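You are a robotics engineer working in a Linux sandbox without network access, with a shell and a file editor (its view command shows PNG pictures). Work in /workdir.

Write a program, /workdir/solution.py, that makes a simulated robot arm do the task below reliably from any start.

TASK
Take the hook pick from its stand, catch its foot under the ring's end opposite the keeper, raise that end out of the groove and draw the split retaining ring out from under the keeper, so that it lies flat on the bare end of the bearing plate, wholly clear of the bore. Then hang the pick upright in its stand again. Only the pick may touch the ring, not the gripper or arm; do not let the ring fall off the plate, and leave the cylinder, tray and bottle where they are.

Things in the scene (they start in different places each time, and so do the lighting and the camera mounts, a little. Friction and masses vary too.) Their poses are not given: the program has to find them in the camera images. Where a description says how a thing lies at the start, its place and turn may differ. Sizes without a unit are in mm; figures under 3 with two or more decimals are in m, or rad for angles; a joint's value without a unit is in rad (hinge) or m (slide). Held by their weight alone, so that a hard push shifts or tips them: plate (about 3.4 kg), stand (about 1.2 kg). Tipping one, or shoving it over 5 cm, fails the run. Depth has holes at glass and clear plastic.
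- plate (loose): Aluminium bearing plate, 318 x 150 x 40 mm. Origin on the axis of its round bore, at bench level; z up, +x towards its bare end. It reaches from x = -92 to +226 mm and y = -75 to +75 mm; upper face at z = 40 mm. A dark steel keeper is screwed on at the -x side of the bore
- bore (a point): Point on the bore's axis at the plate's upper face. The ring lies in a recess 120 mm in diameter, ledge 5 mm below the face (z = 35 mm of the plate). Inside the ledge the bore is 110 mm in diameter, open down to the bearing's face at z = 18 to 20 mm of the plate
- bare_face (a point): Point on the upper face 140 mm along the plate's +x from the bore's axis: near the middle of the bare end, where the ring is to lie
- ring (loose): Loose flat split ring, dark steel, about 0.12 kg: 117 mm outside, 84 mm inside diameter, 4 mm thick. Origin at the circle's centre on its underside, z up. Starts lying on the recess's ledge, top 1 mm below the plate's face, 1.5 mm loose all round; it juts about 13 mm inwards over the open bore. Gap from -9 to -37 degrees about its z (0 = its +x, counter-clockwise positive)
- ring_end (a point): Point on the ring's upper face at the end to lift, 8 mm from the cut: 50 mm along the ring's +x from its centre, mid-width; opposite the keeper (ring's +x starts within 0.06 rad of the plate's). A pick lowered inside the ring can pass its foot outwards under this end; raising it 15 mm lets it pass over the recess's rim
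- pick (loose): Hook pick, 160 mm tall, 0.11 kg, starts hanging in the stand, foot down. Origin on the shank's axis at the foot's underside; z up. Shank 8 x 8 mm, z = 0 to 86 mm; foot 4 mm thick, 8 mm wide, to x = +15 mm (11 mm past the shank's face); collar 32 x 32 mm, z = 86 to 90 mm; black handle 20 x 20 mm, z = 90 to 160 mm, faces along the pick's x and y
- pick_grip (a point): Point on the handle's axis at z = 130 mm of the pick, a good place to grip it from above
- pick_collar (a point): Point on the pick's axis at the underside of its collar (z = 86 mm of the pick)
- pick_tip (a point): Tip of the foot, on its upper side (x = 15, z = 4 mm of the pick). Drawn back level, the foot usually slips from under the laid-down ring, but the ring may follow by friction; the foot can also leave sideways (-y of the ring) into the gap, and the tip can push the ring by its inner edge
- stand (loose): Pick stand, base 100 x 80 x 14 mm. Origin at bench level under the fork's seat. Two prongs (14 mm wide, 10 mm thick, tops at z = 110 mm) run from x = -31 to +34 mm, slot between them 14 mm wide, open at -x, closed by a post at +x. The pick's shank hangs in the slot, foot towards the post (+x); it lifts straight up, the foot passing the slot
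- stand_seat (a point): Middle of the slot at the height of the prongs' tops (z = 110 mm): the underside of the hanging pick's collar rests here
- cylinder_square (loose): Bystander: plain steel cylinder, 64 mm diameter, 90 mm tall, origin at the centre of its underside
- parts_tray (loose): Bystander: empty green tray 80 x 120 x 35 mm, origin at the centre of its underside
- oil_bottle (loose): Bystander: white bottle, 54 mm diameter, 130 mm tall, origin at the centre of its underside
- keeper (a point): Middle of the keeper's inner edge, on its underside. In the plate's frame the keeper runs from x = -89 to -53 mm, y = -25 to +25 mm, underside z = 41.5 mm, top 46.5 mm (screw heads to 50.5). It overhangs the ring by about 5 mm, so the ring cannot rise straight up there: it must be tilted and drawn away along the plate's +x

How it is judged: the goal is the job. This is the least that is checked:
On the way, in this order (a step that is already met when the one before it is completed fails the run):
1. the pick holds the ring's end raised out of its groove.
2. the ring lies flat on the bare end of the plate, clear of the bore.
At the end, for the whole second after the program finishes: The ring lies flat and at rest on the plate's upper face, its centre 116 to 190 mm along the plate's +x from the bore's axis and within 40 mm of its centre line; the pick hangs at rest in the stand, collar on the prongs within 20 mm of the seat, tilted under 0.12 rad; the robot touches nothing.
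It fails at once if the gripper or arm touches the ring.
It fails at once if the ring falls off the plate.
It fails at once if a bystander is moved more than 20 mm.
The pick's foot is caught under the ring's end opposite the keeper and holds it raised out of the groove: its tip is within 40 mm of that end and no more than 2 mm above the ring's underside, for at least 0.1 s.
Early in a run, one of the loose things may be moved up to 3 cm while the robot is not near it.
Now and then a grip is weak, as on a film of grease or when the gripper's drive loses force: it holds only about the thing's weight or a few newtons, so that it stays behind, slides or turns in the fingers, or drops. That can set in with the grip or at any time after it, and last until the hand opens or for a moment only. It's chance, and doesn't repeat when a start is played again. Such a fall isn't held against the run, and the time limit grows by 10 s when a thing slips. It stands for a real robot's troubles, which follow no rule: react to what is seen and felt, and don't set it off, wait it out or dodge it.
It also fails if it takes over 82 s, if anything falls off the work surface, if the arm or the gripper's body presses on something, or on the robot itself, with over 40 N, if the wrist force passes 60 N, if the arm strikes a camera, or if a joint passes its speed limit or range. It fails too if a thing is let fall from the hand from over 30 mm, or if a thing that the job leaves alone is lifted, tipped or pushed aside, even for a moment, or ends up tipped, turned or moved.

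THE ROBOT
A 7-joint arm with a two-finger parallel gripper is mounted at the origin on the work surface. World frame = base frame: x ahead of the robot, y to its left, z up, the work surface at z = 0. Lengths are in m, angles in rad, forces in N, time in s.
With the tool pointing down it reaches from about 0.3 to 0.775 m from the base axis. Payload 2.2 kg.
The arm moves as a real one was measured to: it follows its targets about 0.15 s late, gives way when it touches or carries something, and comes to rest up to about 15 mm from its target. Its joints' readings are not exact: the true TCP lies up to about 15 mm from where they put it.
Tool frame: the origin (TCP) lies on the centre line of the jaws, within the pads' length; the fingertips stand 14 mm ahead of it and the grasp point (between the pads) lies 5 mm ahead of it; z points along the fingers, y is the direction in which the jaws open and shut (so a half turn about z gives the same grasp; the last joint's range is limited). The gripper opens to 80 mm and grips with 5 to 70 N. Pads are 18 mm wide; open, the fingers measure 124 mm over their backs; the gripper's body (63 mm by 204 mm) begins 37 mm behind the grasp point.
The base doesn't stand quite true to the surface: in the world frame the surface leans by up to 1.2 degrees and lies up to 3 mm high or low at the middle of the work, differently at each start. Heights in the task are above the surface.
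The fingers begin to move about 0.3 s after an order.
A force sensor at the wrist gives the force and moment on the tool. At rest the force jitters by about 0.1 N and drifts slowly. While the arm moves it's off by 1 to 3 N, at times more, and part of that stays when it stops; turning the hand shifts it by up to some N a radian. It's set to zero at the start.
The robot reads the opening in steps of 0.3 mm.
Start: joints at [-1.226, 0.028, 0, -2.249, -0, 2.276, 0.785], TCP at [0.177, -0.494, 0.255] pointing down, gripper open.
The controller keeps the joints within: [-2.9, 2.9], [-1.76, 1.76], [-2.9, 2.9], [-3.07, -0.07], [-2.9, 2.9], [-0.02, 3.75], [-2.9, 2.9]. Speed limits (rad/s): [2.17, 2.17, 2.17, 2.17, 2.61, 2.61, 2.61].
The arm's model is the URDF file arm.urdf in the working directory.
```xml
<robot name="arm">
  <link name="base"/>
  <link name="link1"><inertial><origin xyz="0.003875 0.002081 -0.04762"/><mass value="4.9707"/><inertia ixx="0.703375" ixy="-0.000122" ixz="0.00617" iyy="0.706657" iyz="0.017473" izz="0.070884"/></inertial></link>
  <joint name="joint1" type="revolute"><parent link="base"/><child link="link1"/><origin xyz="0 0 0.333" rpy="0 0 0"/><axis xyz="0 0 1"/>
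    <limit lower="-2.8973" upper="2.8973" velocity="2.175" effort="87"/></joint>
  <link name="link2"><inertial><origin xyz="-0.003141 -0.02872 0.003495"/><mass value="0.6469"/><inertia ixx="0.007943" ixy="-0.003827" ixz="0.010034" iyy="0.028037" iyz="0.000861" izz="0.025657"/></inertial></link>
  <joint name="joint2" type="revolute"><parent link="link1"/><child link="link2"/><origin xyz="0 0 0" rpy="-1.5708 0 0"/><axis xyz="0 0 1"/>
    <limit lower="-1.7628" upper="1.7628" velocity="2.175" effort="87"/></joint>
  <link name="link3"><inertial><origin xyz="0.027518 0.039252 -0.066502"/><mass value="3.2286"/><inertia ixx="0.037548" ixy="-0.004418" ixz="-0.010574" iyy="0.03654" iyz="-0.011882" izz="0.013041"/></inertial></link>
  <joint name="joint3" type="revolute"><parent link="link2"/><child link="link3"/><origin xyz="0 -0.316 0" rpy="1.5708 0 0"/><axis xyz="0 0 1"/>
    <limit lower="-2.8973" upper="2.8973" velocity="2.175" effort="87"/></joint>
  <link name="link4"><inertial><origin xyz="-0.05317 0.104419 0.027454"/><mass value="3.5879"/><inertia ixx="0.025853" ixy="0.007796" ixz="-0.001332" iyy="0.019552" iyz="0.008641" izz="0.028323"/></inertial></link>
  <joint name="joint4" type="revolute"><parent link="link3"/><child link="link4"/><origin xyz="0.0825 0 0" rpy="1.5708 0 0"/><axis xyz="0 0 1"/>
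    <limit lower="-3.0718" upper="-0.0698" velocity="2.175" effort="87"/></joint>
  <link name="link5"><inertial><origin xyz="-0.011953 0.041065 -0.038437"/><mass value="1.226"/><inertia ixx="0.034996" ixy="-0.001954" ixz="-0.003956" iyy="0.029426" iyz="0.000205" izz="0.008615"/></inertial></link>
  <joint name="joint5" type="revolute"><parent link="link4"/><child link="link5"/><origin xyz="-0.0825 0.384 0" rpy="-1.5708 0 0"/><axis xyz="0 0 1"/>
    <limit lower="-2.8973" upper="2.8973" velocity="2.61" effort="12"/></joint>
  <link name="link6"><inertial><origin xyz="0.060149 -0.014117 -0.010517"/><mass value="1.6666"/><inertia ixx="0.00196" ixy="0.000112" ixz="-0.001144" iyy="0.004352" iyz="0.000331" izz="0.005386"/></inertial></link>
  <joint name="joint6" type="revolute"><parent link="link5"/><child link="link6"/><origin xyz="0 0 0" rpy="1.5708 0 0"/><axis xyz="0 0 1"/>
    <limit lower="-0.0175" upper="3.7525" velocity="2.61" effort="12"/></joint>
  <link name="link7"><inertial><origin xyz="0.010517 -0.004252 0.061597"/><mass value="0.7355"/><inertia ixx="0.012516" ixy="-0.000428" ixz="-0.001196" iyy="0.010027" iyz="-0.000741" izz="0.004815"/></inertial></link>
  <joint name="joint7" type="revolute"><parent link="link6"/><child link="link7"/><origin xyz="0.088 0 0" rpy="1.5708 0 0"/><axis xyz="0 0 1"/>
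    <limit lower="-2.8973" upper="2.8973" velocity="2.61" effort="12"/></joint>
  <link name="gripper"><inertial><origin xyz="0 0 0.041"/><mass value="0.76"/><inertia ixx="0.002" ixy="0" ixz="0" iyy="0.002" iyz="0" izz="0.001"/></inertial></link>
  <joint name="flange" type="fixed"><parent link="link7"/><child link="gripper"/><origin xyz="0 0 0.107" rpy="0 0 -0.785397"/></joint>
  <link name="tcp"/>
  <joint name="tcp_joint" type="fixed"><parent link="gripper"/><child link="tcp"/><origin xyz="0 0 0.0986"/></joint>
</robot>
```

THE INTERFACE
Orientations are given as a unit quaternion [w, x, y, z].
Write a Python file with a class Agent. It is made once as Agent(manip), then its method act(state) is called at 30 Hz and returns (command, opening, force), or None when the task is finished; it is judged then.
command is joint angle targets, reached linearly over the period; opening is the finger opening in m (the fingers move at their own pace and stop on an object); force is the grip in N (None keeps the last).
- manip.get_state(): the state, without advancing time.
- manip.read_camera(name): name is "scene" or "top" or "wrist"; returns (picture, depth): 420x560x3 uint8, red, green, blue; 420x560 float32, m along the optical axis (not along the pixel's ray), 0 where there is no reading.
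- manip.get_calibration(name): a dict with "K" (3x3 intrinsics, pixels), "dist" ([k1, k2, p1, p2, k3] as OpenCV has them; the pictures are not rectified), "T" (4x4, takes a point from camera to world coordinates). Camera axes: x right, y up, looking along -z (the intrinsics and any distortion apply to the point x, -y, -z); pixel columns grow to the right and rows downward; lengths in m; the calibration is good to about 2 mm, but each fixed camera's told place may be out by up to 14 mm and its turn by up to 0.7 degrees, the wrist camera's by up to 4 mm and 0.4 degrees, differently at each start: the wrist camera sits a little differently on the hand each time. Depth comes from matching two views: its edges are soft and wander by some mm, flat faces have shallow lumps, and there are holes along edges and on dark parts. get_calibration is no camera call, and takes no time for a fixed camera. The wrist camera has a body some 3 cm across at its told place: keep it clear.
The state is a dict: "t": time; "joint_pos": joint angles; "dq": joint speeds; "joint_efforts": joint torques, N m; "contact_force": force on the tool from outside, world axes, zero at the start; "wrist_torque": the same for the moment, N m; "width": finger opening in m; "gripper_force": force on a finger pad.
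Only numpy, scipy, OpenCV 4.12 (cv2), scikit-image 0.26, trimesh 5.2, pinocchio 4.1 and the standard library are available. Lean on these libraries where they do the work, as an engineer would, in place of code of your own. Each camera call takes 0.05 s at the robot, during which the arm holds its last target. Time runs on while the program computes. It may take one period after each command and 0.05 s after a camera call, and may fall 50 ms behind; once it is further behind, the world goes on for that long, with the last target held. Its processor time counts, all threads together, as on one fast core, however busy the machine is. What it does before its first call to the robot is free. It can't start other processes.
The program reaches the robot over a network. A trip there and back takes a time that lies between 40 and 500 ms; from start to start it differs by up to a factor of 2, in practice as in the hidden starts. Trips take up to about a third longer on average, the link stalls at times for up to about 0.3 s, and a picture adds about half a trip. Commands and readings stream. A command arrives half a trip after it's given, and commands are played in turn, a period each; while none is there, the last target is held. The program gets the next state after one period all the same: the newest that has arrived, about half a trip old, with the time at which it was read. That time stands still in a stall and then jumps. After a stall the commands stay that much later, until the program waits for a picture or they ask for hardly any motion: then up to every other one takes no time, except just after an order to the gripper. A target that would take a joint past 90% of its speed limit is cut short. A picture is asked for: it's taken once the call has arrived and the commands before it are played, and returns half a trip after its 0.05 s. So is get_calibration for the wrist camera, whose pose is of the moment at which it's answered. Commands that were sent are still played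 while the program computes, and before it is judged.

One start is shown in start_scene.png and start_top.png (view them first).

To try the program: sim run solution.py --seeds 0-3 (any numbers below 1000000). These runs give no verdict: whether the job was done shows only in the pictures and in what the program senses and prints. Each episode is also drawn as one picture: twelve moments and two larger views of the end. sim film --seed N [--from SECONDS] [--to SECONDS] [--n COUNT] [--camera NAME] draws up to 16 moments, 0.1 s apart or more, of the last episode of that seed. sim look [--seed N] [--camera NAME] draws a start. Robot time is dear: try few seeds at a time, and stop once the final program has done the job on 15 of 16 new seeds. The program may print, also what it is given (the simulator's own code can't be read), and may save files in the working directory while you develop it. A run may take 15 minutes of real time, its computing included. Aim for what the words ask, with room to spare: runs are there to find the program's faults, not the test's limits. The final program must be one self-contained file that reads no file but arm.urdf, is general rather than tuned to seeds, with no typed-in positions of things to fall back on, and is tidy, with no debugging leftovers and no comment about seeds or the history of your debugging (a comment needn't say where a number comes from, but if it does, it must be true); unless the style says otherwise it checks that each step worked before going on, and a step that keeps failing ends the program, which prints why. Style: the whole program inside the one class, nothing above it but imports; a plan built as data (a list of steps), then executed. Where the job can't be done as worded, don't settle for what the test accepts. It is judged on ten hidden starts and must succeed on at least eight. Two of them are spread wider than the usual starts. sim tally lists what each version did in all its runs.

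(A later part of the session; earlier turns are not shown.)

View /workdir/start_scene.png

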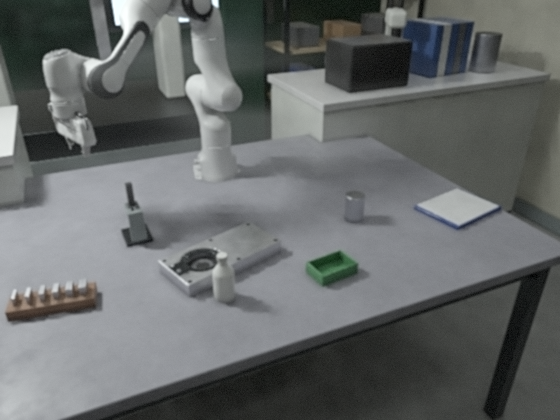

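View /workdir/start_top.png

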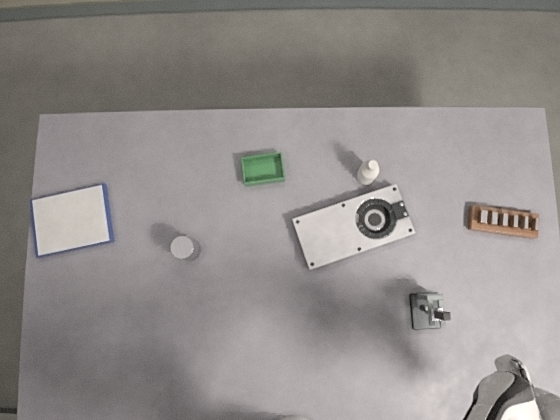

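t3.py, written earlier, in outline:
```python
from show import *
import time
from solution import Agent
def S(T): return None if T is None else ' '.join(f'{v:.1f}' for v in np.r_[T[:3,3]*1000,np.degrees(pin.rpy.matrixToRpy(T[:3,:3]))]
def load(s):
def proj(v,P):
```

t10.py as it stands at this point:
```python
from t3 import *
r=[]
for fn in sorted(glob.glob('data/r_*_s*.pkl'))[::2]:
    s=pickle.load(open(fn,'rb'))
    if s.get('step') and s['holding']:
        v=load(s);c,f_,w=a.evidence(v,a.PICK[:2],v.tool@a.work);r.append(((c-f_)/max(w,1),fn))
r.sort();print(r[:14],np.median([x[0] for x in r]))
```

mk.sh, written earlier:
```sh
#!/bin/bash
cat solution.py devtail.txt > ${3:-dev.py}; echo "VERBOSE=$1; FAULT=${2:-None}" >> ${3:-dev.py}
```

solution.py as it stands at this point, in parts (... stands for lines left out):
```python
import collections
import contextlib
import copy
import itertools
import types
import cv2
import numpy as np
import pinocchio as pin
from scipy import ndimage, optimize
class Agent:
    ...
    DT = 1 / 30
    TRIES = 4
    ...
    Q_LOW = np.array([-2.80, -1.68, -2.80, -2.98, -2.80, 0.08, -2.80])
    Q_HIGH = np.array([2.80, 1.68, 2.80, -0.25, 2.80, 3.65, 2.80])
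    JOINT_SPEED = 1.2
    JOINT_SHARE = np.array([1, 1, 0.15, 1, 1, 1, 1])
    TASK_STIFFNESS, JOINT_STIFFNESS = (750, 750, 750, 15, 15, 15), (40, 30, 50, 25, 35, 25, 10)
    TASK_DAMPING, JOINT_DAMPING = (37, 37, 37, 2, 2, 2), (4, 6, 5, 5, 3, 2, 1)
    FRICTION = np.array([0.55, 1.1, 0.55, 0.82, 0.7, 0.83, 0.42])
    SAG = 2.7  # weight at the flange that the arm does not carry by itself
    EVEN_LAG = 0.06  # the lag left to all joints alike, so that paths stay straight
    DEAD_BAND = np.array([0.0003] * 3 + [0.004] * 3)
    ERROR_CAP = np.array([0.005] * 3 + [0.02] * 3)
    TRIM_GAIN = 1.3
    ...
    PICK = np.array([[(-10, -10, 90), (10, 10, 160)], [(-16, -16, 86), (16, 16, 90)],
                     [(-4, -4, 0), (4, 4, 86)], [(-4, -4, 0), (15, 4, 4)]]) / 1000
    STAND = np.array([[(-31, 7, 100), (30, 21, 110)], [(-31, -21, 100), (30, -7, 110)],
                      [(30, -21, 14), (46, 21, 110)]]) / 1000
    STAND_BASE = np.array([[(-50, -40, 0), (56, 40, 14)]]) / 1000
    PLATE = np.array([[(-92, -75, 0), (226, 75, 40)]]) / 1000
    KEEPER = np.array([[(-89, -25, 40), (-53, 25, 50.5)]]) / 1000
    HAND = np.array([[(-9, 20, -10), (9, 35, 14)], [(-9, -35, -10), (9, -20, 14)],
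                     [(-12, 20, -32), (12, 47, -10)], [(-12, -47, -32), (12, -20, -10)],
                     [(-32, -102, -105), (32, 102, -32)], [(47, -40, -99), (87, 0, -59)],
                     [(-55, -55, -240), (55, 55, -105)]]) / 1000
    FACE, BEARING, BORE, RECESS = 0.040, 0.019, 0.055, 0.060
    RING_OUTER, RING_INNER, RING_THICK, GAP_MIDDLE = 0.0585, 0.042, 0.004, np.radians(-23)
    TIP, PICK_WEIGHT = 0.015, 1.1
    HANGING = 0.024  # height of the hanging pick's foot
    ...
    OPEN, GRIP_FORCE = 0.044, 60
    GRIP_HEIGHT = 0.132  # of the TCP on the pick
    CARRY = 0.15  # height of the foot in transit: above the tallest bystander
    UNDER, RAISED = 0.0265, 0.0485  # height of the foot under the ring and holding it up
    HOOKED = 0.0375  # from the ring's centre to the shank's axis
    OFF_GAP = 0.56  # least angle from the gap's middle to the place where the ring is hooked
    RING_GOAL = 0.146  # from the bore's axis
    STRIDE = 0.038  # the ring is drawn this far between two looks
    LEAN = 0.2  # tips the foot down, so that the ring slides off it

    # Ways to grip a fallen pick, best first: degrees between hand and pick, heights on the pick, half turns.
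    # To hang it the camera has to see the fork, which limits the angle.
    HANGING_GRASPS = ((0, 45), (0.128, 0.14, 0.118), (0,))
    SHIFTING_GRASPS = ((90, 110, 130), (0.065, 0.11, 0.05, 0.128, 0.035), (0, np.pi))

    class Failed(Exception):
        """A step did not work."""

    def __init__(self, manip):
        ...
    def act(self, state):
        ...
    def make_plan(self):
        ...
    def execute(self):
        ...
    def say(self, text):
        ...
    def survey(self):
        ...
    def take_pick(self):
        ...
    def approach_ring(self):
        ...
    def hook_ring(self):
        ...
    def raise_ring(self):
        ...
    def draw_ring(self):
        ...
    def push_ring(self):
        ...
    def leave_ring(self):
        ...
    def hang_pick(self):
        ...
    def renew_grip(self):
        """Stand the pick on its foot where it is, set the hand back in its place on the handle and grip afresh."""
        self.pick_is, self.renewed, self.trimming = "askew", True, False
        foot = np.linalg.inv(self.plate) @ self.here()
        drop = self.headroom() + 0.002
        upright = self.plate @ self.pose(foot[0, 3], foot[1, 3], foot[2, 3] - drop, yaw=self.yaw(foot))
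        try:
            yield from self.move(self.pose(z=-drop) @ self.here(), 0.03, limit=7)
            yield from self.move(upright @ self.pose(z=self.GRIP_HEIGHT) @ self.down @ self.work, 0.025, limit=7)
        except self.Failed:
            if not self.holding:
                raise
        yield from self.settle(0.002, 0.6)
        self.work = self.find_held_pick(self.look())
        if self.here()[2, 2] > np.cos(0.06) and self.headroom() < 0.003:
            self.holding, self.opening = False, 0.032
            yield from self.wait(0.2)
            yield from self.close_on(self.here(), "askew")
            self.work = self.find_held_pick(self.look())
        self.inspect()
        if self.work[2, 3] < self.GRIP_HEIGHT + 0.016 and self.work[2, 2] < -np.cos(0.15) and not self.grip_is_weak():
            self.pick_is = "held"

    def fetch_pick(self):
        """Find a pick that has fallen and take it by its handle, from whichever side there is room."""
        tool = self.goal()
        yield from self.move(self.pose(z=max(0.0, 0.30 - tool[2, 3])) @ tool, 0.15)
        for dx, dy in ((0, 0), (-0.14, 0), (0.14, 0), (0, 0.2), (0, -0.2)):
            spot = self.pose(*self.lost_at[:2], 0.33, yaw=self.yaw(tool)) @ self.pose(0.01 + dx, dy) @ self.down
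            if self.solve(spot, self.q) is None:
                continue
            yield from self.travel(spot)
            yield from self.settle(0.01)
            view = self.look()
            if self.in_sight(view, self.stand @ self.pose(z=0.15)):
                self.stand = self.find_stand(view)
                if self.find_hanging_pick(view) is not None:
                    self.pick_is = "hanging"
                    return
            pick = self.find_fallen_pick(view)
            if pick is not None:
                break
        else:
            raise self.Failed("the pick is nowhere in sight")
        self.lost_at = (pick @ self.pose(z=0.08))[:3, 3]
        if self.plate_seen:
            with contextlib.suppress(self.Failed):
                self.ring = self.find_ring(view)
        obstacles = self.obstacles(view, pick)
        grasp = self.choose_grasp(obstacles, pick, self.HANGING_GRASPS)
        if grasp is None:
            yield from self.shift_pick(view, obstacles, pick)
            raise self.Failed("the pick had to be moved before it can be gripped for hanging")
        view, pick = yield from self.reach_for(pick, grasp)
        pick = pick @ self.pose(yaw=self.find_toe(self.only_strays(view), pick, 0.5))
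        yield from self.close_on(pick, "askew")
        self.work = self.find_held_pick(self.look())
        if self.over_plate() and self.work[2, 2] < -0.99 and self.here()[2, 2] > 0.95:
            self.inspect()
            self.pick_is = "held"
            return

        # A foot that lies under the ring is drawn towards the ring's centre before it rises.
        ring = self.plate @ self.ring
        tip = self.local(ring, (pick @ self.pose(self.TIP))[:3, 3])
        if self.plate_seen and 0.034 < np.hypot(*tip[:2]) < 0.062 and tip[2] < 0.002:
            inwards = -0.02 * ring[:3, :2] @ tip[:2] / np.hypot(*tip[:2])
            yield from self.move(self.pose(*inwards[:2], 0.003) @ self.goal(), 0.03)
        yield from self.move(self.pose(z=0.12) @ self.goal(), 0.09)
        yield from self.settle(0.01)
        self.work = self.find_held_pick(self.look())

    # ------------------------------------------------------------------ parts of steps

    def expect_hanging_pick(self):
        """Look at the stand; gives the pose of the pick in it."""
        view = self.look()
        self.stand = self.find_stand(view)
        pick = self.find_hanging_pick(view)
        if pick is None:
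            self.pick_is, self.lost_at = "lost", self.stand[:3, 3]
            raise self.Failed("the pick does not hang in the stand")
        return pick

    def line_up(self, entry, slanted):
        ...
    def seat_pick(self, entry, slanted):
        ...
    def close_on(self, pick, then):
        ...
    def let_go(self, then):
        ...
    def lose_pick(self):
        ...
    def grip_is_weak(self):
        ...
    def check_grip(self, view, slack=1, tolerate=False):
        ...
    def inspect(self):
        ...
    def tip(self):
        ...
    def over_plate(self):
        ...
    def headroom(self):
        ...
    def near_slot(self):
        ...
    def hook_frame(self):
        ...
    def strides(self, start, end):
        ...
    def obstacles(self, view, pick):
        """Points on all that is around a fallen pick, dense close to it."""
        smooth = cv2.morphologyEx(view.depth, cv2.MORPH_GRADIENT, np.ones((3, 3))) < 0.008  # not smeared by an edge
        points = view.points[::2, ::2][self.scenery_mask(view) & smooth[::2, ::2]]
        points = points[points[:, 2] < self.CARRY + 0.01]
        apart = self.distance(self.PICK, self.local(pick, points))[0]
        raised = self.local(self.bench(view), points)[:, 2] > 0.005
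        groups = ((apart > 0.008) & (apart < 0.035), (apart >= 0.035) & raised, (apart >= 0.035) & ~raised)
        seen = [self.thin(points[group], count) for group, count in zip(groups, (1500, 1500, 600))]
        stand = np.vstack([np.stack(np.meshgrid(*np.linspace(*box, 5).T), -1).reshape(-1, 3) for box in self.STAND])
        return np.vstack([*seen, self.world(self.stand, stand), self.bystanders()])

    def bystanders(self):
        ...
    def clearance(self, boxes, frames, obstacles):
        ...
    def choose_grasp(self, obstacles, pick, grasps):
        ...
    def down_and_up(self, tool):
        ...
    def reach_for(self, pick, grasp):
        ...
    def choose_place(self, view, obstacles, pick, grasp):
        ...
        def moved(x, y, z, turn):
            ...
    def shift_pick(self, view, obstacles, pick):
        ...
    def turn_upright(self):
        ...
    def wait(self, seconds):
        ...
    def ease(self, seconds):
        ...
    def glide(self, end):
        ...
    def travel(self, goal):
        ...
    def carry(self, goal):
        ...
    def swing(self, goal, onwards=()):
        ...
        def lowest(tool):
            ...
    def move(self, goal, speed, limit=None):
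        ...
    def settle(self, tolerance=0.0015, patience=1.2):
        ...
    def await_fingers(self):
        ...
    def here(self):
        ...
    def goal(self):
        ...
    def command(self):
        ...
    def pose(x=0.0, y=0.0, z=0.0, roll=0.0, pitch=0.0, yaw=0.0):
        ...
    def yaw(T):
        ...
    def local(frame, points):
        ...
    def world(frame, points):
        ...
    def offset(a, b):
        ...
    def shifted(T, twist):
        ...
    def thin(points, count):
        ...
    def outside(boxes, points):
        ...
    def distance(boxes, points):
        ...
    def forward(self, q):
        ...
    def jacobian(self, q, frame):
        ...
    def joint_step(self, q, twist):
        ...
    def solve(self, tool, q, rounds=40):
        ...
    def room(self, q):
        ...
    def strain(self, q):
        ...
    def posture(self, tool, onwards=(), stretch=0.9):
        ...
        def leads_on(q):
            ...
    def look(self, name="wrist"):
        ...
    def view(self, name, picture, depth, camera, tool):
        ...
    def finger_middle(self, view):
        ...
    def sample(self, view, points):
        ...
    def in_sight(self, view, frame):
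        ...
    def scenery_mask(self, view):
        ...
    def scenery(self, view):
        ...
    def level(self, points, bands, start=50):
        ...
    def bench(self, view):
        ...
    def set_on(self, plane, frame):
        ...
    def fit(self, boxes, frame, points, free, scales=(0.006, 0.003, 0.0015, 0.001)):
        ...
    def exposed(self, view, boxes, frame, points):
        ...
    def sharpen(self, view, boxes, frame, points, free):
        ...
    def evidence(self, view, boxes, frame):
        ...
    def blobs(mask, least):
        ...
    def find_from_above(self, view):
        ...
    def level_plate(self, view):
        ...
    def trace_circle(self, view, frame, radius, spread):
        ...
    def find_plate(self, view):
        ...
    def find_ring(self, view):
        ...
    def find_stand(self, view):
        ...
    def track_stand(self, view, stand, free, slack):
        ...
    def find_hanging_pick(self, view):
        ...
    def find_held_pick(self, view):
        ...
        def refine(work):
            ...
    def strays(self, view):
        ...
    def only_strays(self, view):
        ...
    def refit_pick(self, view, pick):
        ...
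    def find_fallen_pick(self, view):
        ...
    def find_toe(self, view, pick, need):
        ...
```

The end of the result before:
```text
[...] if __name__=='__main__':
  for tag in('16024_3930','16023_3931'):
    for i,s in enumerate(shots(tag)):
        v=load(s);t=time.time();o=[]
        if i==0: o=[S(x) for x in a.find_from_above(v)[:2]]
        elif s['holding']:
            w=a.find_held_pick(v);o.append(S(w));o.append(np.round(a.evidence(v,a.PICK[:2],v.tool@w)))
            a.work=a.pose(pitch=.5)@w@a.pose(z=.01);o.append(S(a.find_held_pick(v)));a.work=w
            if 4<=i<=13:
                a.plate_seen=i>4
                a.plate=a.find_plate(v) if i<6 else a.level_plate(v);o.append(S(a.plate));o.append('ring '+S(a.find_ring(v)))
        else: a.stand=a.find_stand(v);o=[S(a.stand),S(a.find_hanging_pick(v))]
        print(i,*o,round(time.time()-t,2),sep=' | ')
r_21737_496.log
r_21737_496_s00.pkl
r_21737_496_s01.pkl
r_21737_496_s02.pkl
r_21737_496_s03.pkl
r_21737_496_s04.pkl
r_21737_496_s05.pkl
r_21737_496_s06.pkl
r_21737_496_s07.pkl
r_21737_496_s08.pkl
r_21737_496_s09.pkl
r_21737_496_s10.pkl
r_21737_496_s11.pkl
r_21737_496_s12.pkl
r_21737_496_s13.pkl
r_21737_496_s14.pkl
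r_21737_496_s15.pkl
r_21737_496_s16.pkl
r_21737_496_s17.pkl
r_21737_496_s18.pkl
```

```bash
cd /workdir && cat > t10.py <<'E'
from t3 import *
import itertools
s=pickle.load(open('data/r_21737_496_s15.pkl','rb'));v=load(s);P=a.find_fallen_pick(v);print(S(P),s['step'],S(a.stand),S(a.plate))
o=a.obstacles(v,P)
print(a.choose_grasp(o,P,a.SHIFTING_GRASPS))
for tilt,back,h,q,flip in itertools.product((0,45,60,75,90,110),(0.005,0.011,0.014),(0.11,0.118,0.128,0.14,0.15),range(4),(0,np.pi)):
    g=a.pose(z=h,yaw=q*np.pi/2)@a.down@a.pose(pitch=-np.radians(tilt))@a.pose(z=-back,yaw=flip);T=P@g
    if T[2,2]>-0.6 or abs(T[2,1])>.6: continue
    way=[T,T@a.pose(z=-.03),T@a.pose(.02,0,-.06)]
    c=[min(a.clearance(a.HAND[[k]],[W],o) for W in way) for k in range(len(a.HAND))]
    if min(c)>-0.001: print(tilt,back,h,q,round(flip),np.round(np.array(c)*1000),a.posture(way[2],a.down_and_up(T)) is not None)
im=s['im'].copy();draw(im,v,a.PICK,P,(255,0,0));cv2.imwrite('g0.png',cv2.resize(im[...,::-1],None,fx=2,fy=2))
E
python3 t10.py
```

```text
486.5 245.4 35.0 0.0 -79.9 117.1 fetch_pick 481.5 198.5 8.1 -0.4 -0.4 23.1 573.4 -108.7 8.2 -0.1 1.0 85.8
[[-0.    -0.    -1.     0.011]
 [ 0.     1.    -0.     0.   ]
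 [ 1.     0.    -0.     0.128]
 [ 0.     0.     0.     1.   ]]
45 0.005 0.11 0 0 [26.  6. 23. 10. 16. 38. 58.] True
45 0.005 0.11 0 3 [ 6. 26. 10. 23. 16.  5. 58.] True
45 0.005 0.118 0 0 [20.  1. 17. 11. 13. 44. 59.] True
45 0.005 0.118 0 3 [ 1. 20. 11. 17. 13.  6. 59.] True
45 0.005 0.15 0 0 [ 0.  0. 14. 14. 19. 67. 66.] True
45 0.005 0.15 0 3 [ 0.  0. 14. 14. 19. 17. 66.] True
45 0.011 0.11 0 0 [26.  6. 23. 15. 19. 44. 63.] True
45 0.011 0.11 0 3 [ 6. 26. 15. 23. 19.  9. 63.] True
45 0.011 0.118 0 0 [20.  1. 19. 16. 17. 50. 64.] True
45 0.011 0.118 0 3 [ 1. 20. 16. 19. 17. 11. 64.] True
45 0.011 0.128 0 0 [13.  0. 18. 18. 19. 57. 66.] True
45 0.011 0.128 0 3 [ 0. 13. 18. 18. 19. 11. 66.] True
45 0.011 0.14 0 0 [ 5.  1. 19. 19. 21. 66. 69.] True
45 0.011 0.14 0 3 [ 1.  5. 19. 19. 21. 17. 69.] True
45 0.011 0.15 0 0 [ 4.  4. 17. 17. 24. 73. 72.] True
45 0.011 0.15 0 3 [ 4.  4. 17. 17. 24. 23. 72.] True
45 0.014 0.11 0 0 [26.  6. 24. 17. 20. 47. 65.] True
45 0.014 0.11 0 3 [ 6. 26. 17. 24. 20. 11. 65.] True
45 0.014 0.118 0 0 [20.  2. 20. 18. 20. 53. 66.] True
45 0.014 0.118 0 3 [ 2. 20. 18. 20. 20. 13. 66.] True
45 0.014 0.128 0 0 [13.  3. 20. 20. 21. 60. 68.] True
45 0.014 0.128 0 3 [ 3. 13. 20. 20. 21. 14. 68.] True
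45 0.014 0.14 0 0 [ 5.  4. 21. 20. 24. 68. 71.] True
45 0.014 0.14 0 3 [ 4.  5. 20. 21. 24. 20. 71.] True
45 0.014 0.15 0 0 [ 6.  6. 19. 20. 26. 76. 75.] True
45 0.014 0.15 0 3 [ 6.  6. 20. 19. 26. 25. 75.] True
60 0.005 0.11 0 0 [28.  6. 27. 15. 25. 20. 66.] True
60 0.005 0.11 0 3 [ 6. 28. 15. 27. 25. 32. 66.] True
60 0.005 0.118 0 0 [21.  0. 22. 16. 26. 24. 71.] True
60 0.005 0.118 0 3 [ 0. 21. 16. 22. 26. 33. 71.] True
60 0.005 0.14 0 0 [ 3. -1. 19. 19. 28. 35. 86.] True
60 0.005 0.14 0 3 [-1.  3. 19. 19. 28. 36. 86.] True
60 0.005 0.15 0 0 [ 1. -0. 19. 19. 30. 42. 91.] True
60 0.005 0.15 0 3 [-0.  1. 19. 19. 30. 41. 91.] True
60 0.011 0.11 0 0 [28.  6. 29. 20. 27. 26. 72.] True
60 0.011 0.11 0 3 [ 6. 28. 20. 29. 27. 37. 72.] True
60 0.011 0.118 0 0 [21.  1. 25. 21. 31. 30. 76.] True
60 0.011 0.118 0 3 [ 1. 21. 21. 25. 31. 38. 76.] True
60 0.011 0.128 0 0 [13.  2. 23. 22. 31. 35. 83.] True
60 0.011 0.128 0 3 [ 2. 13. 22. 23. 31. 39. 83.] True
60 0.011 0.14 0 0 [ 5.  3. 24. 25. 34. 41. 92.] True
60 0.011 0.14 0 3 [ 3.  5. 25. 24. 34. 42. 92.] True
60 0.011 0.15 0 0 [ 5.  5. 23. 23. 36. 48. 97.] True
60 0.011 0.15 0 3 [ 5.  5. 23. 23. 36. 47. 97.] True
60 0.014 0.11 0 0 [28.  6. 31. 23. 27. 29. 75.] True
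60 0.014 0.11 0 3 [ 6. 28. 23. 31. 27. 40. 75.] True
60 0.014 0.118 0 0 [21.  3. 27. 24. 33. 33. 79.] True
60 0.014 0.118 0 3 [ 3. 21. 24. 27. 33. 41. 79.] True
60 0.014 0.128 0 0 [14.  4. 26. 25. 34. 38. 86.] True
60 0.014 0.128 0 3 [ 4. 14. 25. 26. 34. 42. 86.] True
60 0.014 0.14 0 0 [ 7.  6. 27. 27. 37. 44. 95.] True
60 0.014 0.14 0 3 [ 6.  7. 27. 27. 37. 45. 95.] True
60 0.014 0.15 0 0 [ 7.  8. 26. 26. 39. 50. 99.] True
60 0.014 0.15 0 3 [ 8.  7. 26. 26. 39. 50. 99.] True
75 0.005 0.11 0 0 [18.  5. 23. 19. 14.  3. 49.] True
75 0.005 0.11 0 3 [ 5. 26. 19. 32. 14. 56. 49.] True
75 0.005 0.118 0 0 [20. -1. 27. 20. 21.  5. 52.] True
75 0.005 0.118 0 3 [-1. 20. 20. 27. 21. 58. 52.] True
75 0.005 0.14 0 0 [ 2. -1. 23. 23. 38. 11. 63.] True
75 0.005 0.14 0 3 [-1.  2. 23. 23. 38. 62. 63.] True
75 0.005 0.15 0 0 [ 1.  2. 24. 23. 40. 15. 69.] True
75 0.005 0.15 0 3 [ 2.  1. 23. 24. 40. 63. 69.] True
75 0.011 0.11 0 0 [18.  6. 27. 25. 14.  9. 55.] True
75 0.011 0.11 0 3 [ 6. 28. 25. 34. 14. 62. 55.] True
75 0.011 0.118 0 0 [21.  3. 31. 26. 22. 11. 58.] True
75 0.011 0.118 0 3 [ 3. 21. 26. 31. 22. 64. 58.] True
75 0.011 0.128 0 0 [13.  3. 29. 27. 31. 14. 62.] True
75 0.011 0.128 0 3 [ 3. 13. 27. 29. 31. 66. 62.] True
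75 0.011 0.14 0 0 [ 6.  5. 29. 29. 43. 17. 68.] True
75 0.011 0.14 0 3 [ 5.  6. 29. 29. 43. 68. 68.] True
75 0.011 0.15 0 0 [ 7.  7. 29. 29. 46. 21. 74.] True
75 0.011 0.15 0 3 [ 7.  7. 29. 29. 46. 69. 74.] True
75 0.014 0.11 0 0 [18.  8. 30. 28. 14. 12. 58.] True
75 0.014 0.11 0 3 [ 8. 28. 28. 34. 14. 65. 58.] True
75 0.014 0.118 0 0 [22.  5. 34. 29. 22. 14. 61.] True
75 0.014 0.118 0 3 [ 5. 22. 29. 34. 22. 67. 61.] True
75 0.014 0.128 0 0 [14.  6. 31. 30. 31. 17. 65.] True
75 0.014 0.128 0 3 [ 6. 14. 30. 31. 31. 69. 65.] True
75 0.014 0.14 0 0 [ 9.  8. 32. 32. 43. 20. 71.] True
75 0.014 0.14 0 3 [ 8.  9. 32. 32. 43. 70. 71.] True
75 0.014 0.15 0 0 [10. 10. 31. 31. 49. 24. 77.] True
75 0.014 0.15 0 3 [10. 10. 31. 31. 49. 72. 77.] True
90 0.005 0.118 0 3 [-1. 18. 22. 27.  6. 73. 35.] True
90 0.005 0.128 0 3 [-1. 10. 22. 28. 16. 74. 37.] True
90 0.005 0.14 0 3 [-0.  3. 23. 26. 28. 75. 39.] True
90 0.005 0.15 0 3 [ 1.  3. 24. 26. 38. 77. 43.] True
90 0.011 0.118 0 3 [ 4. 21. 28. 27.  6. 79. 41.] True
90 0.011 0.128 0 3 [ 4. 14. 28. 33. 16. 80. 42.] True
90 0.011 0.14 0 3 [ 5.  8. 28. 32. 28. 81. 45.] True
90 0.011 0.15 0 3 [ 7.  8. 30. 32. 38. 83. 48.] True
90 0.014 0.118 0 3 [ 7. 23. 31. 27.  6. 82. 44.] True
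90 0.014 0.128 0 3 [ 7. 16. 31. 36. 16. 83. 45.] True
90 0.014 0.14 0 3 [ 8. 11. 31. 35. 28. 84. 48.] True
90 0.014 0.15 0 3 [10. 11. 33. 35. 38. 86. 51.] True
110 0.005 0.14 0 3 [-1.  5. 17. 27.  1. 80.  8.] False
110 0.005 0.15 0 3 [-0.  2. 18. 25. 10. 86. 10.] False
110 0.011 0.14 0 3 [ 2. 11. 23. 24.  1. 80. 14.] False
110 0.011 0.15 0 3 [ 4.  7. 24. 31. 10. 89. 15.] False
110 0.014 0.14 0 3 [ 5. 13. 26. 24.  1. 80. 16.] False
110 0.014 0.15 0 3 [ 7. 10. 26. 33. 10. 89. 17.] False
```

```bash
cd /workdir && cp solution.py v25.py && python3 - <<'E'
s=open('solution.py').read()
def rep(a,b):
    global s
    assert s.count(a)==1,a
    s=s.replace(a,b)
rep("(0.128, 0.14, 0.118), (0,))","(0.128, 0.14, 0.118, 0.11), (0,))")
rep("""            self.pick_is = "held"
            return

        # A foot that lies under the ring is drawn towards the ring's centre before it rises.
        ring = self.plate @ self.ring
        tip = self.local(ring, (pick @ self.pose(self.TIP))[:3, 3])
        if self.plate_seen and 0.034 < np.hypot(*tip[:2]) < 0.062 and tip[2] < 0.002:
            inwards = -0.02 * ring[:3, :2] @ tip[:2] / np.hypot(*tip[:2])
            yield from self.move(self.pose(*inwards[:2], 0.003) @ self.goal(), 0.03)
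        yield from self.move(self.pose(z=0.12) @ self.goal(), 0.09)
        yield from self.settle(0.01)
        self.work = self.find_held_pick(self.look())

    # ------------------------------------------------------------------ parts of steps

""","""            self.pick_is = "held"
            return
        yield from self.lift_clear(pick)
        self.work = self.find_held_pick(self.look())

    # ------------------------------------------------------------------ parts of steps

    def lift_clear(self, pick):
        \"\"\"Lift a fallen pick, after drawing its foot from under the ring or its shank from under the fork.\"\"\"
        ring = self.plate @ self.ring
        tip = self.local(ring, (pick @ self.pose(self.TIP))[:3, 3])
        if self.plate_seen and 0.034 < np.hypot(*tip[:2]) < 0.062 and tip[2] < 0.002:
            inwards = -0.02 * ring[:3, :2] @ tip[:2] / np.hypot(*tip[:2])
            yield from self.move(self.pose(*inwards[:2], 0.003) @ self.goal(), 0.03)
        start, stand = self.goal(), self.stand_points()
        lengthwise = np.r_[start[:2, 2], max(0, start[2, 2])]
        for back in np.linspace(0, 0.12, 5):
            rise = [self.pose(*(back * lengthwise + (0, 0, z))) @ start for z in np.linspace(0.02, 0.12, 11)]
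            if self.clearance(self.PICK, rise, stand) > 0.006:
                break
        if back:
            for stop in (self.pose(z=0.02) @ start, rise[0]):
                yield from self.move(stop, 0.06)
        yield from self.move(rise[-1], 0.09)
        yield from self.settle(0.01)

""")
rep("""        stand = np.vstack([np.stack(np.meshgrid(*np.linspace(*box, 5).T), -1).reshape(-1, 3) for box in self.STAND])
        return np.vstack([*seen, self.world(self.stand, stand), self.bystanders()])
""","""        return np.vstack([*seen, self.stand_points(), self.bystanders()])

    def stand_points(self):
        grids = [np.stack(np.meshgrid(*np.linspace(*box, 5).T), -1).reshape(-1, 3) for box in self.STAND]
        return self.world(self.stand, np.vstack(grids))
""")
open('solution.py','w').write(s)
E
./mk.sh 0 "('hang_pick',1.6,0.024,0.4)" d2.py; sim run d2.py --seeds 25-26
```

```text
seed 25: ran (66.06 s, 0.61 s of it while the program computed)
  peaks (forces smoothed over 0.04 s; joint_speed as a share of its limit): {'wrist_N': 2.79, 'joint_speed': 0.6}
  printed:
    tag 21930_3525
      0.0 s  survey
      0.2 s  take_pick
     10.1 s  approach_ring
     15.8 s  hook_ring
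     18.2 s  raise_ring
     19.7 s  draw_ring
     25.8 s  leave_ring
     28.9 s  hang_pick
       FAULT ('hang_pick', 1.6, 0.024, 0.4) 30.5167
     31.6 s  hang_pick failed: the pick has left the fingers
     31.6 s  fetch_pick
     47.8 s  leave_ring
     47.8 s  hang_pick
            [24] stand 485.4 193.4 8.2 -1.0 -0.2 15.8 | pick 0.1 -1.7 23.9 0.0 0.0 -173.1 | ring 150.4 -0.1 40.0 -0.1 0.1 -6.0
     64.6 s  done
seed 26: ran (49.07 s, 1.67 s of it while the program computed)
  peaks (forces smoothed over 0.04 s; joint_speed as a share of its limit): {'wrist_N': 10.72, 'joint_speed': 0.58}
  printed:
    tag 21931_3526
      0.0 s  survey
      0.2 s  take_pick
      8.6 s  approach_ring
     13.9 s  hook_ring
     16.3 s  raise_ring
     17.7 s  draw_ring
     23.4 s  leave_ring
     26.3 s  hang_pick
       FAULT ('hang_pick', 1.6, 0.024, 0.4) 27.9667
     29.0 s  hang_pick failed: the pick has left the fingers
     29.0 s  fetch_pick
     31.1 s  fetch_pick failed: there is no room to grip the fallen pick
     31.1 s  fetch_pick
     32.9 s  fetch_pick failed: there is no room to grip the fallen pick
     32.9 s  fetch_pick
     46.4 s  fetch_pick failed: the pick had to be moved before it can be gripped for hanging
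     46.4 s  fetch_pick
     47.5 s  fetch_pick failed: a pose is out of reach
     47.5 s  giving up: this step keeps failing
seed 25 drawn, picture: /workdir/pics/film_46_25.png
seed 26 drawn, picture: /workdir/pics/film_46_26.png
2 run
```

View /workdir/pics/film_46_26.png

```bash
cd /workdir && sim tally | tail -3; cat > t11.py <<'E'
from t3 import *
for fn in sorted(glob.glob('data/r_21931_3526_s*.pkl')):
    s=pickle.load(open(fn,'rb'))
    if s.get('step')=='fetch_pick':
        v=load(s);P=a.find_fallen_pick(v)
        print(fn,s['st']['t'],'tool',S(s['tool']),np.round(s['q'],2))
        if P is None: print(None);continue
        o=a.obstacles(v,P);g=a.choose_grasp(o,P,a.HANGING_GRASPS);sh=None
        if g is None:
            g=a.choose_grasp(o,P,a.SHIFTING_GRASPS);sh=g is not None and S(a.choose_place(v,o,P,g))
        print('   ',S(P),'|',S(g),sh,'stand',S(a.stand),'plate',S(a.plate))
f=open('data/r_21931_3526.log','rb');L=[]
try:
    while 1:L.append(pickle.load(f))
except EOFError:pass
for l in L[int(30*30)::12]:
    print(round(l[0]['t'],2),np.round(l[0]['contact_force'],1),round(l[0]['width'],4),np.round(l[1],2),S(a.forward(l[1])))
E
python3 t11.py
```

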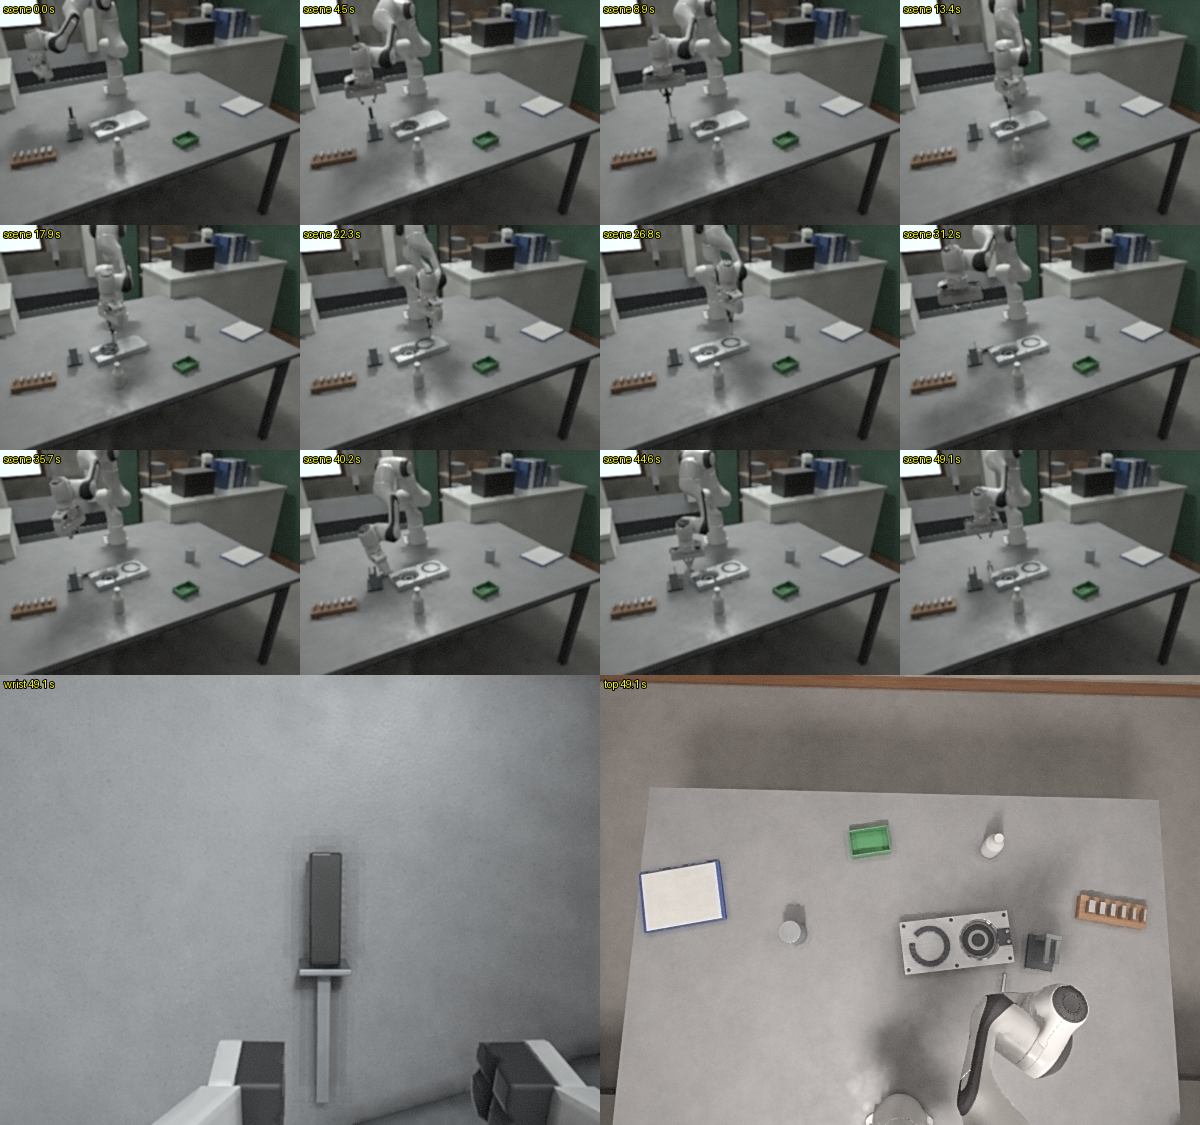

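```text
version 27, d1.py: 1 runs, on seeds 102; peak wrist force 7 N, highest fall 0 mm, largest shift of a thing to be left alone 0 mm
version 28, d2.py: 2 runs, on seeds 25-26; peak wrist force 11 N, highest fall 100 mm, largest shift of a thing to be left alone 0 mm
The program as it stands hasn't run.
data/r_21931_3526_s15.pkl 31.0583 tool 484.9 -419.5 330.5 179.6 -0.1 -7.3 [-0.71  0.28 -0.   -1.7  -0.    1.98  0.2 ]
    424.4 -450.9 38.5 180.0 -81.3 103.0 | None False stand 474.6 -418.4 9.3 -1.7 -0.2 -7.4 plate 516.9 -234.2 9.3 -0.5 1.5 98.0
data/r_21931_3526_s16.pkl 32.925 tool 416.5 -375.6 331.8 179.8 -0.1 -7.3 [-0.73  0.04 -0.   -2.02 -0.    2.07  0.18]
    425.5 -450.6 39.4 180.0 -81.5 103.1 | None False stand 473.3 -421.4 8.6 -1.7 -0.1 -7.5 plate 516.9 -234.2 9.3 -0.5 1.5 98.0
data/r_21931_3526_s17.pkl 33.6833 tool 416.8 -375.9 330.5 179.8 -0.1 -7.3 [-0.73  0.04 -0.   -2.02 -0.    2.07  0.18]
    425.7 -450.7 38.4 -180.0 -81.4 103.1 | 10.3 -0.0 106.2 0.0 -70.0 0.0 411.9 -306.9 34.7 -170.4 -82.8 162.3 stand 473.3 -421.4 8.6 -1.7 -0.1 -7.5 plate 516.9 -234.2 9.3 -0.5 1.5 98.0
data/r_21931_3526_s18.pkl 38.9667 tool 399.5 -339.5 96.2 -180.0 -11.4 103.4 [-0.73  0.39  0.   -2.19  0.17  2.41 -1.88]
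    434.3 -448.7 39.3 -180.0 -81.0 102.8 | None False stand 473.3 -421.4 8.6 -1.7 -0.1 -7.5 plate 516.9 -234.2 9.3 -0.5 1.5 98.0
36.17 [-0.4  0.4 -0.1] 0.044 [-0.74  0.12  0.   -2.13  0.12  2.09 -1.75] 400.6 -340.9 242.1 -179.2 -11.0 98.8
36.6 [ 0.1 -0.   0. ] 0.044 [-0.74  0.14  0.   -2.14  0.13  2.11 -1.83] 399.7 -339.4 231.2 -180.0 -11.4 103.1
36.98 [-0.9 -0.4  1.3] 0.044 [-0.73  0.23  0.   -2.18  0.14  2.24 -1.85] 399.7 -339.4 173.1 -180.0 -11.4 103.1
37.4 [ 0.3 -0.2 -0.9] 0.044 [-0.73  0.36  0.   -2.19  0.16  2.38 -1.87] 399.7 -339.4 109.7 -180.0 -11.4 103.1
37.8 [-0.9 -0.  -0.4] 0.044 [-0.73  0.39  0.   -2.19  0.17  2.41 -1.88] 399.7 -339.4 95.5 -180.0 -11.4 103.1
38.2 [-0.1 -0.3 -0.1] 0.044 [-0.73  0.39  0.   -2.19  0.17  2.41 -1.88] 399.7 -339.4 95.5 -180.0 -11.4 103.1
38.58 [-0.2 -0.2 -0.3] 0.044 [-0.73  0.39  0.   -2.19  0.17  2.41 -1.88] 399.7 -339.4 95.5 -180.0 -11.4 103.1
39.29 [ 0.2  0.1 -0.2] 0.044 [-0.73  0.45  0.   -2.16  0.17  2.44 -1.88] 405.6 -344.1 75.1 -180.0 -11.1 102.9
39.7 [-0.7  0.1  0.1] 0.044 [-0.72  0.51  0.   -2.12  0.18  2.48 -1.88] 411.5 -348.8 54.6 -180.0 -10.8 102.8
40.1 [ 0.   0.2 -0. ] 0.044 [-0.72  0.52  0.   -2.12  0.18  2.48 -1.88] 411.5 -348.4 52.7 -180.0 -10.8 102.8
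40.5 [0.  0.3 0.2] 0.044 [-0.72  0.55  0.   -2.12  0.19  2.51 -1.89] 410.8 -345.5 37.0 -180.0 -10.8 102.8
40.9 [ 0.  -0.3 -0.2] 0.044 [-0.72  0.56  0.   -2.12  0.19  2.52 -1.89] 410.6 -344.7 33.0 -180.0 -10.8 102.8
41.29 [-0.1  0.2  0. ] 0.044 [-0.72  0.56  0.   -2.12  0.19  2.52 -1.89] 410.6 -344.7 33.0 -180.0 -10.8 102.8
41.67 [-0.   0.3 -0.1] 0.0249 [-0.72  0.56  0.   -2.12  0.19  2.52 -1.89] 410.6 -344.7 33.0 -180.0 -10.8 102.8
42.1 [-0.2  0.3 -0.2] 0.0195 [-0.72  0.51  0.   -2.14  0.18  2.49 -1.88] 410.6 -344.7 51.5 -180.0 -10.8 102.8
42.4 [-0.6 -0.3 -0.9] 0.0195 [-0.72  0.49  0.   -2.16  0.16  2.48 -1.93] 405.2 -341.6 58.0 -179.9 -10.8 106.7
42.9 [ 1.1  0.6 -1.6] 0.0195 [-0.72  0.44  0.   -2.23  0.07  2.49 -2.14] 382.0 -328.2 58.0 -179.4 -11.1 123.3
43.3 [ 0.1  0.1 -1.7] 0.0195 [-0.72  0.38  0.   -2.35 -0.07  2.53 -2.41] 351.4 -310.5 58.0 -179.0 -11.6 145.3
43.7 [ 0.  -1.1 -0.9] 0.0195 [-0.73  0.32  0.   -2.46 -0.21  2.59 -2.61] 325.3 -295.5 58.0 -178.8 -12.1 164.1
44.1 [ 0.3 -0.9 -0.9] 0.0195 [-0.73  0.3   0.   -2.5  -0.27  2.62 -2.68] 315.4 -289.7 57.7 -178.8 -12.3 171.3
44.5 [-0.6  0.3 -0.6] 0.0195 [-0.74  0.37  0.   -2.48 -0.3   2.67 -2.66] 315.4 -289.7 35.4 -178.8 -12.3 171.3
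44.9 [-4.   3.7 17.1] 0.0195 [-0.74  0.37  0.   -2.48 -0.3   2.67 -2.66] 315.4 -289.7 35.1 -178.8 -12.3 171.3
45.29 [-0.1  0.1 -1. ] 0.0195 [-0.74  0.37  0.   -2.48 -0.3   2.67 -2.66] 315.4 -289.7 35.1 -178.8 -12.3 171.3
45.69 [-0.2  0.1 -1.3] 0.0195 [-0.74  0.37  0.   -2.48 -0.3   2.67 -2.66] 315.4 -289.7 35.1 -178.8 -12.3 171.3
46.1 [-0.4  0.1 -0.2] 0.0343 [-0.74  0.37  0.   -2.48 -0.3   2.67 -2.66] 315.4 -289.7 35.1 -178.8 -12.3 171.3
46.48 [-0.2  0.1 -0.1] 0.044 [-0.73  0.36  0.   -2.49 -0.3   2.66 -2.66] 315.4 -289.7 39.4 -178.8 -12.3 171.3
46.88 [-0.6  0.5 -1.2] 0.044 [-0.72  0.2   0.   -2.51 -0.23  2.53 -2.72] 315.4 -289.7 93.0 -178.8 -12.3 171.3
47.2 [ 0.1 -0.3  0.2] 0.044 [-0.71 -0.02  0.01 -2.5  -0.18  2.31 -2.78] 315.4 -289.7 178.8 -178.8 -12.3 171.3
```

```bash
cd /workdir && python3 - <<'E'
s=open('solution.py').read()
def rep(a,b):
    global s
    assert s.count(a)==1,a
    s=s.replace(a,b)
rep("    TRIES = 4\n","    TRIES = 6\n")
rep("""        tool = self.goal()
        yield from self.move(self.pose(z=max(0.0, 0.30 - tool[2, 3])) @ tool, 0.15)
""","""        tool = self.forward(np.r_[self.q[:6], np.clip(self.q[6], -2.2, 2.2)])  # leaves the last joint room to rise
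        yield from self.move(self.pose(z=max(0.0, 0.30 - tool[2, 3])) @ tool, 0.15)
""")
open('solution.py','w').write(s)
E
./mk.sh 0 "('hang_pick',1.6,0.024,0.4)" d2.py; sim run d2.py --seeds 26
```

```text
seed 26: ran (56.92 s, 0.62 s of it while the program computed)
  peaks (forces smoothed over 0.04 s; joint_speed as a share of its limit): {'wrist_N': 2.44, 'joint_speed': 0.6}
  printed:
    tag 22163_6938
      0.0 s  survey
      0.2 s  take_pick
      8.4 s  approach_ring
     13.8 s  hook_ring
     16.1 s  raise_ring
     17.5 s  draw_ring
     23.2 s  leave_ring
     26.0 s  hang_pick
       FAULT ('hang_pick', 1.6, 0.024, 0.4) 27.625
     28.6 s  hang_pick failed: the pick has left the fingers
     28.6 s  fetch_pick
     40.1 s  leave_ring
     40.1 s  hang_pick
            [23] stand 475.5 -418.6 10.0 -1.7 -0.2 -7.7 | pick -2.5 -0.4 23.9 0.0 0.0 2.2 | ring 148.1 -0.8 39.9 0.1 -0.1 -9.0
     55.5 s  done
seed 26 drawn, picture: /workdir/pics/film_47_26.png
1 run
```

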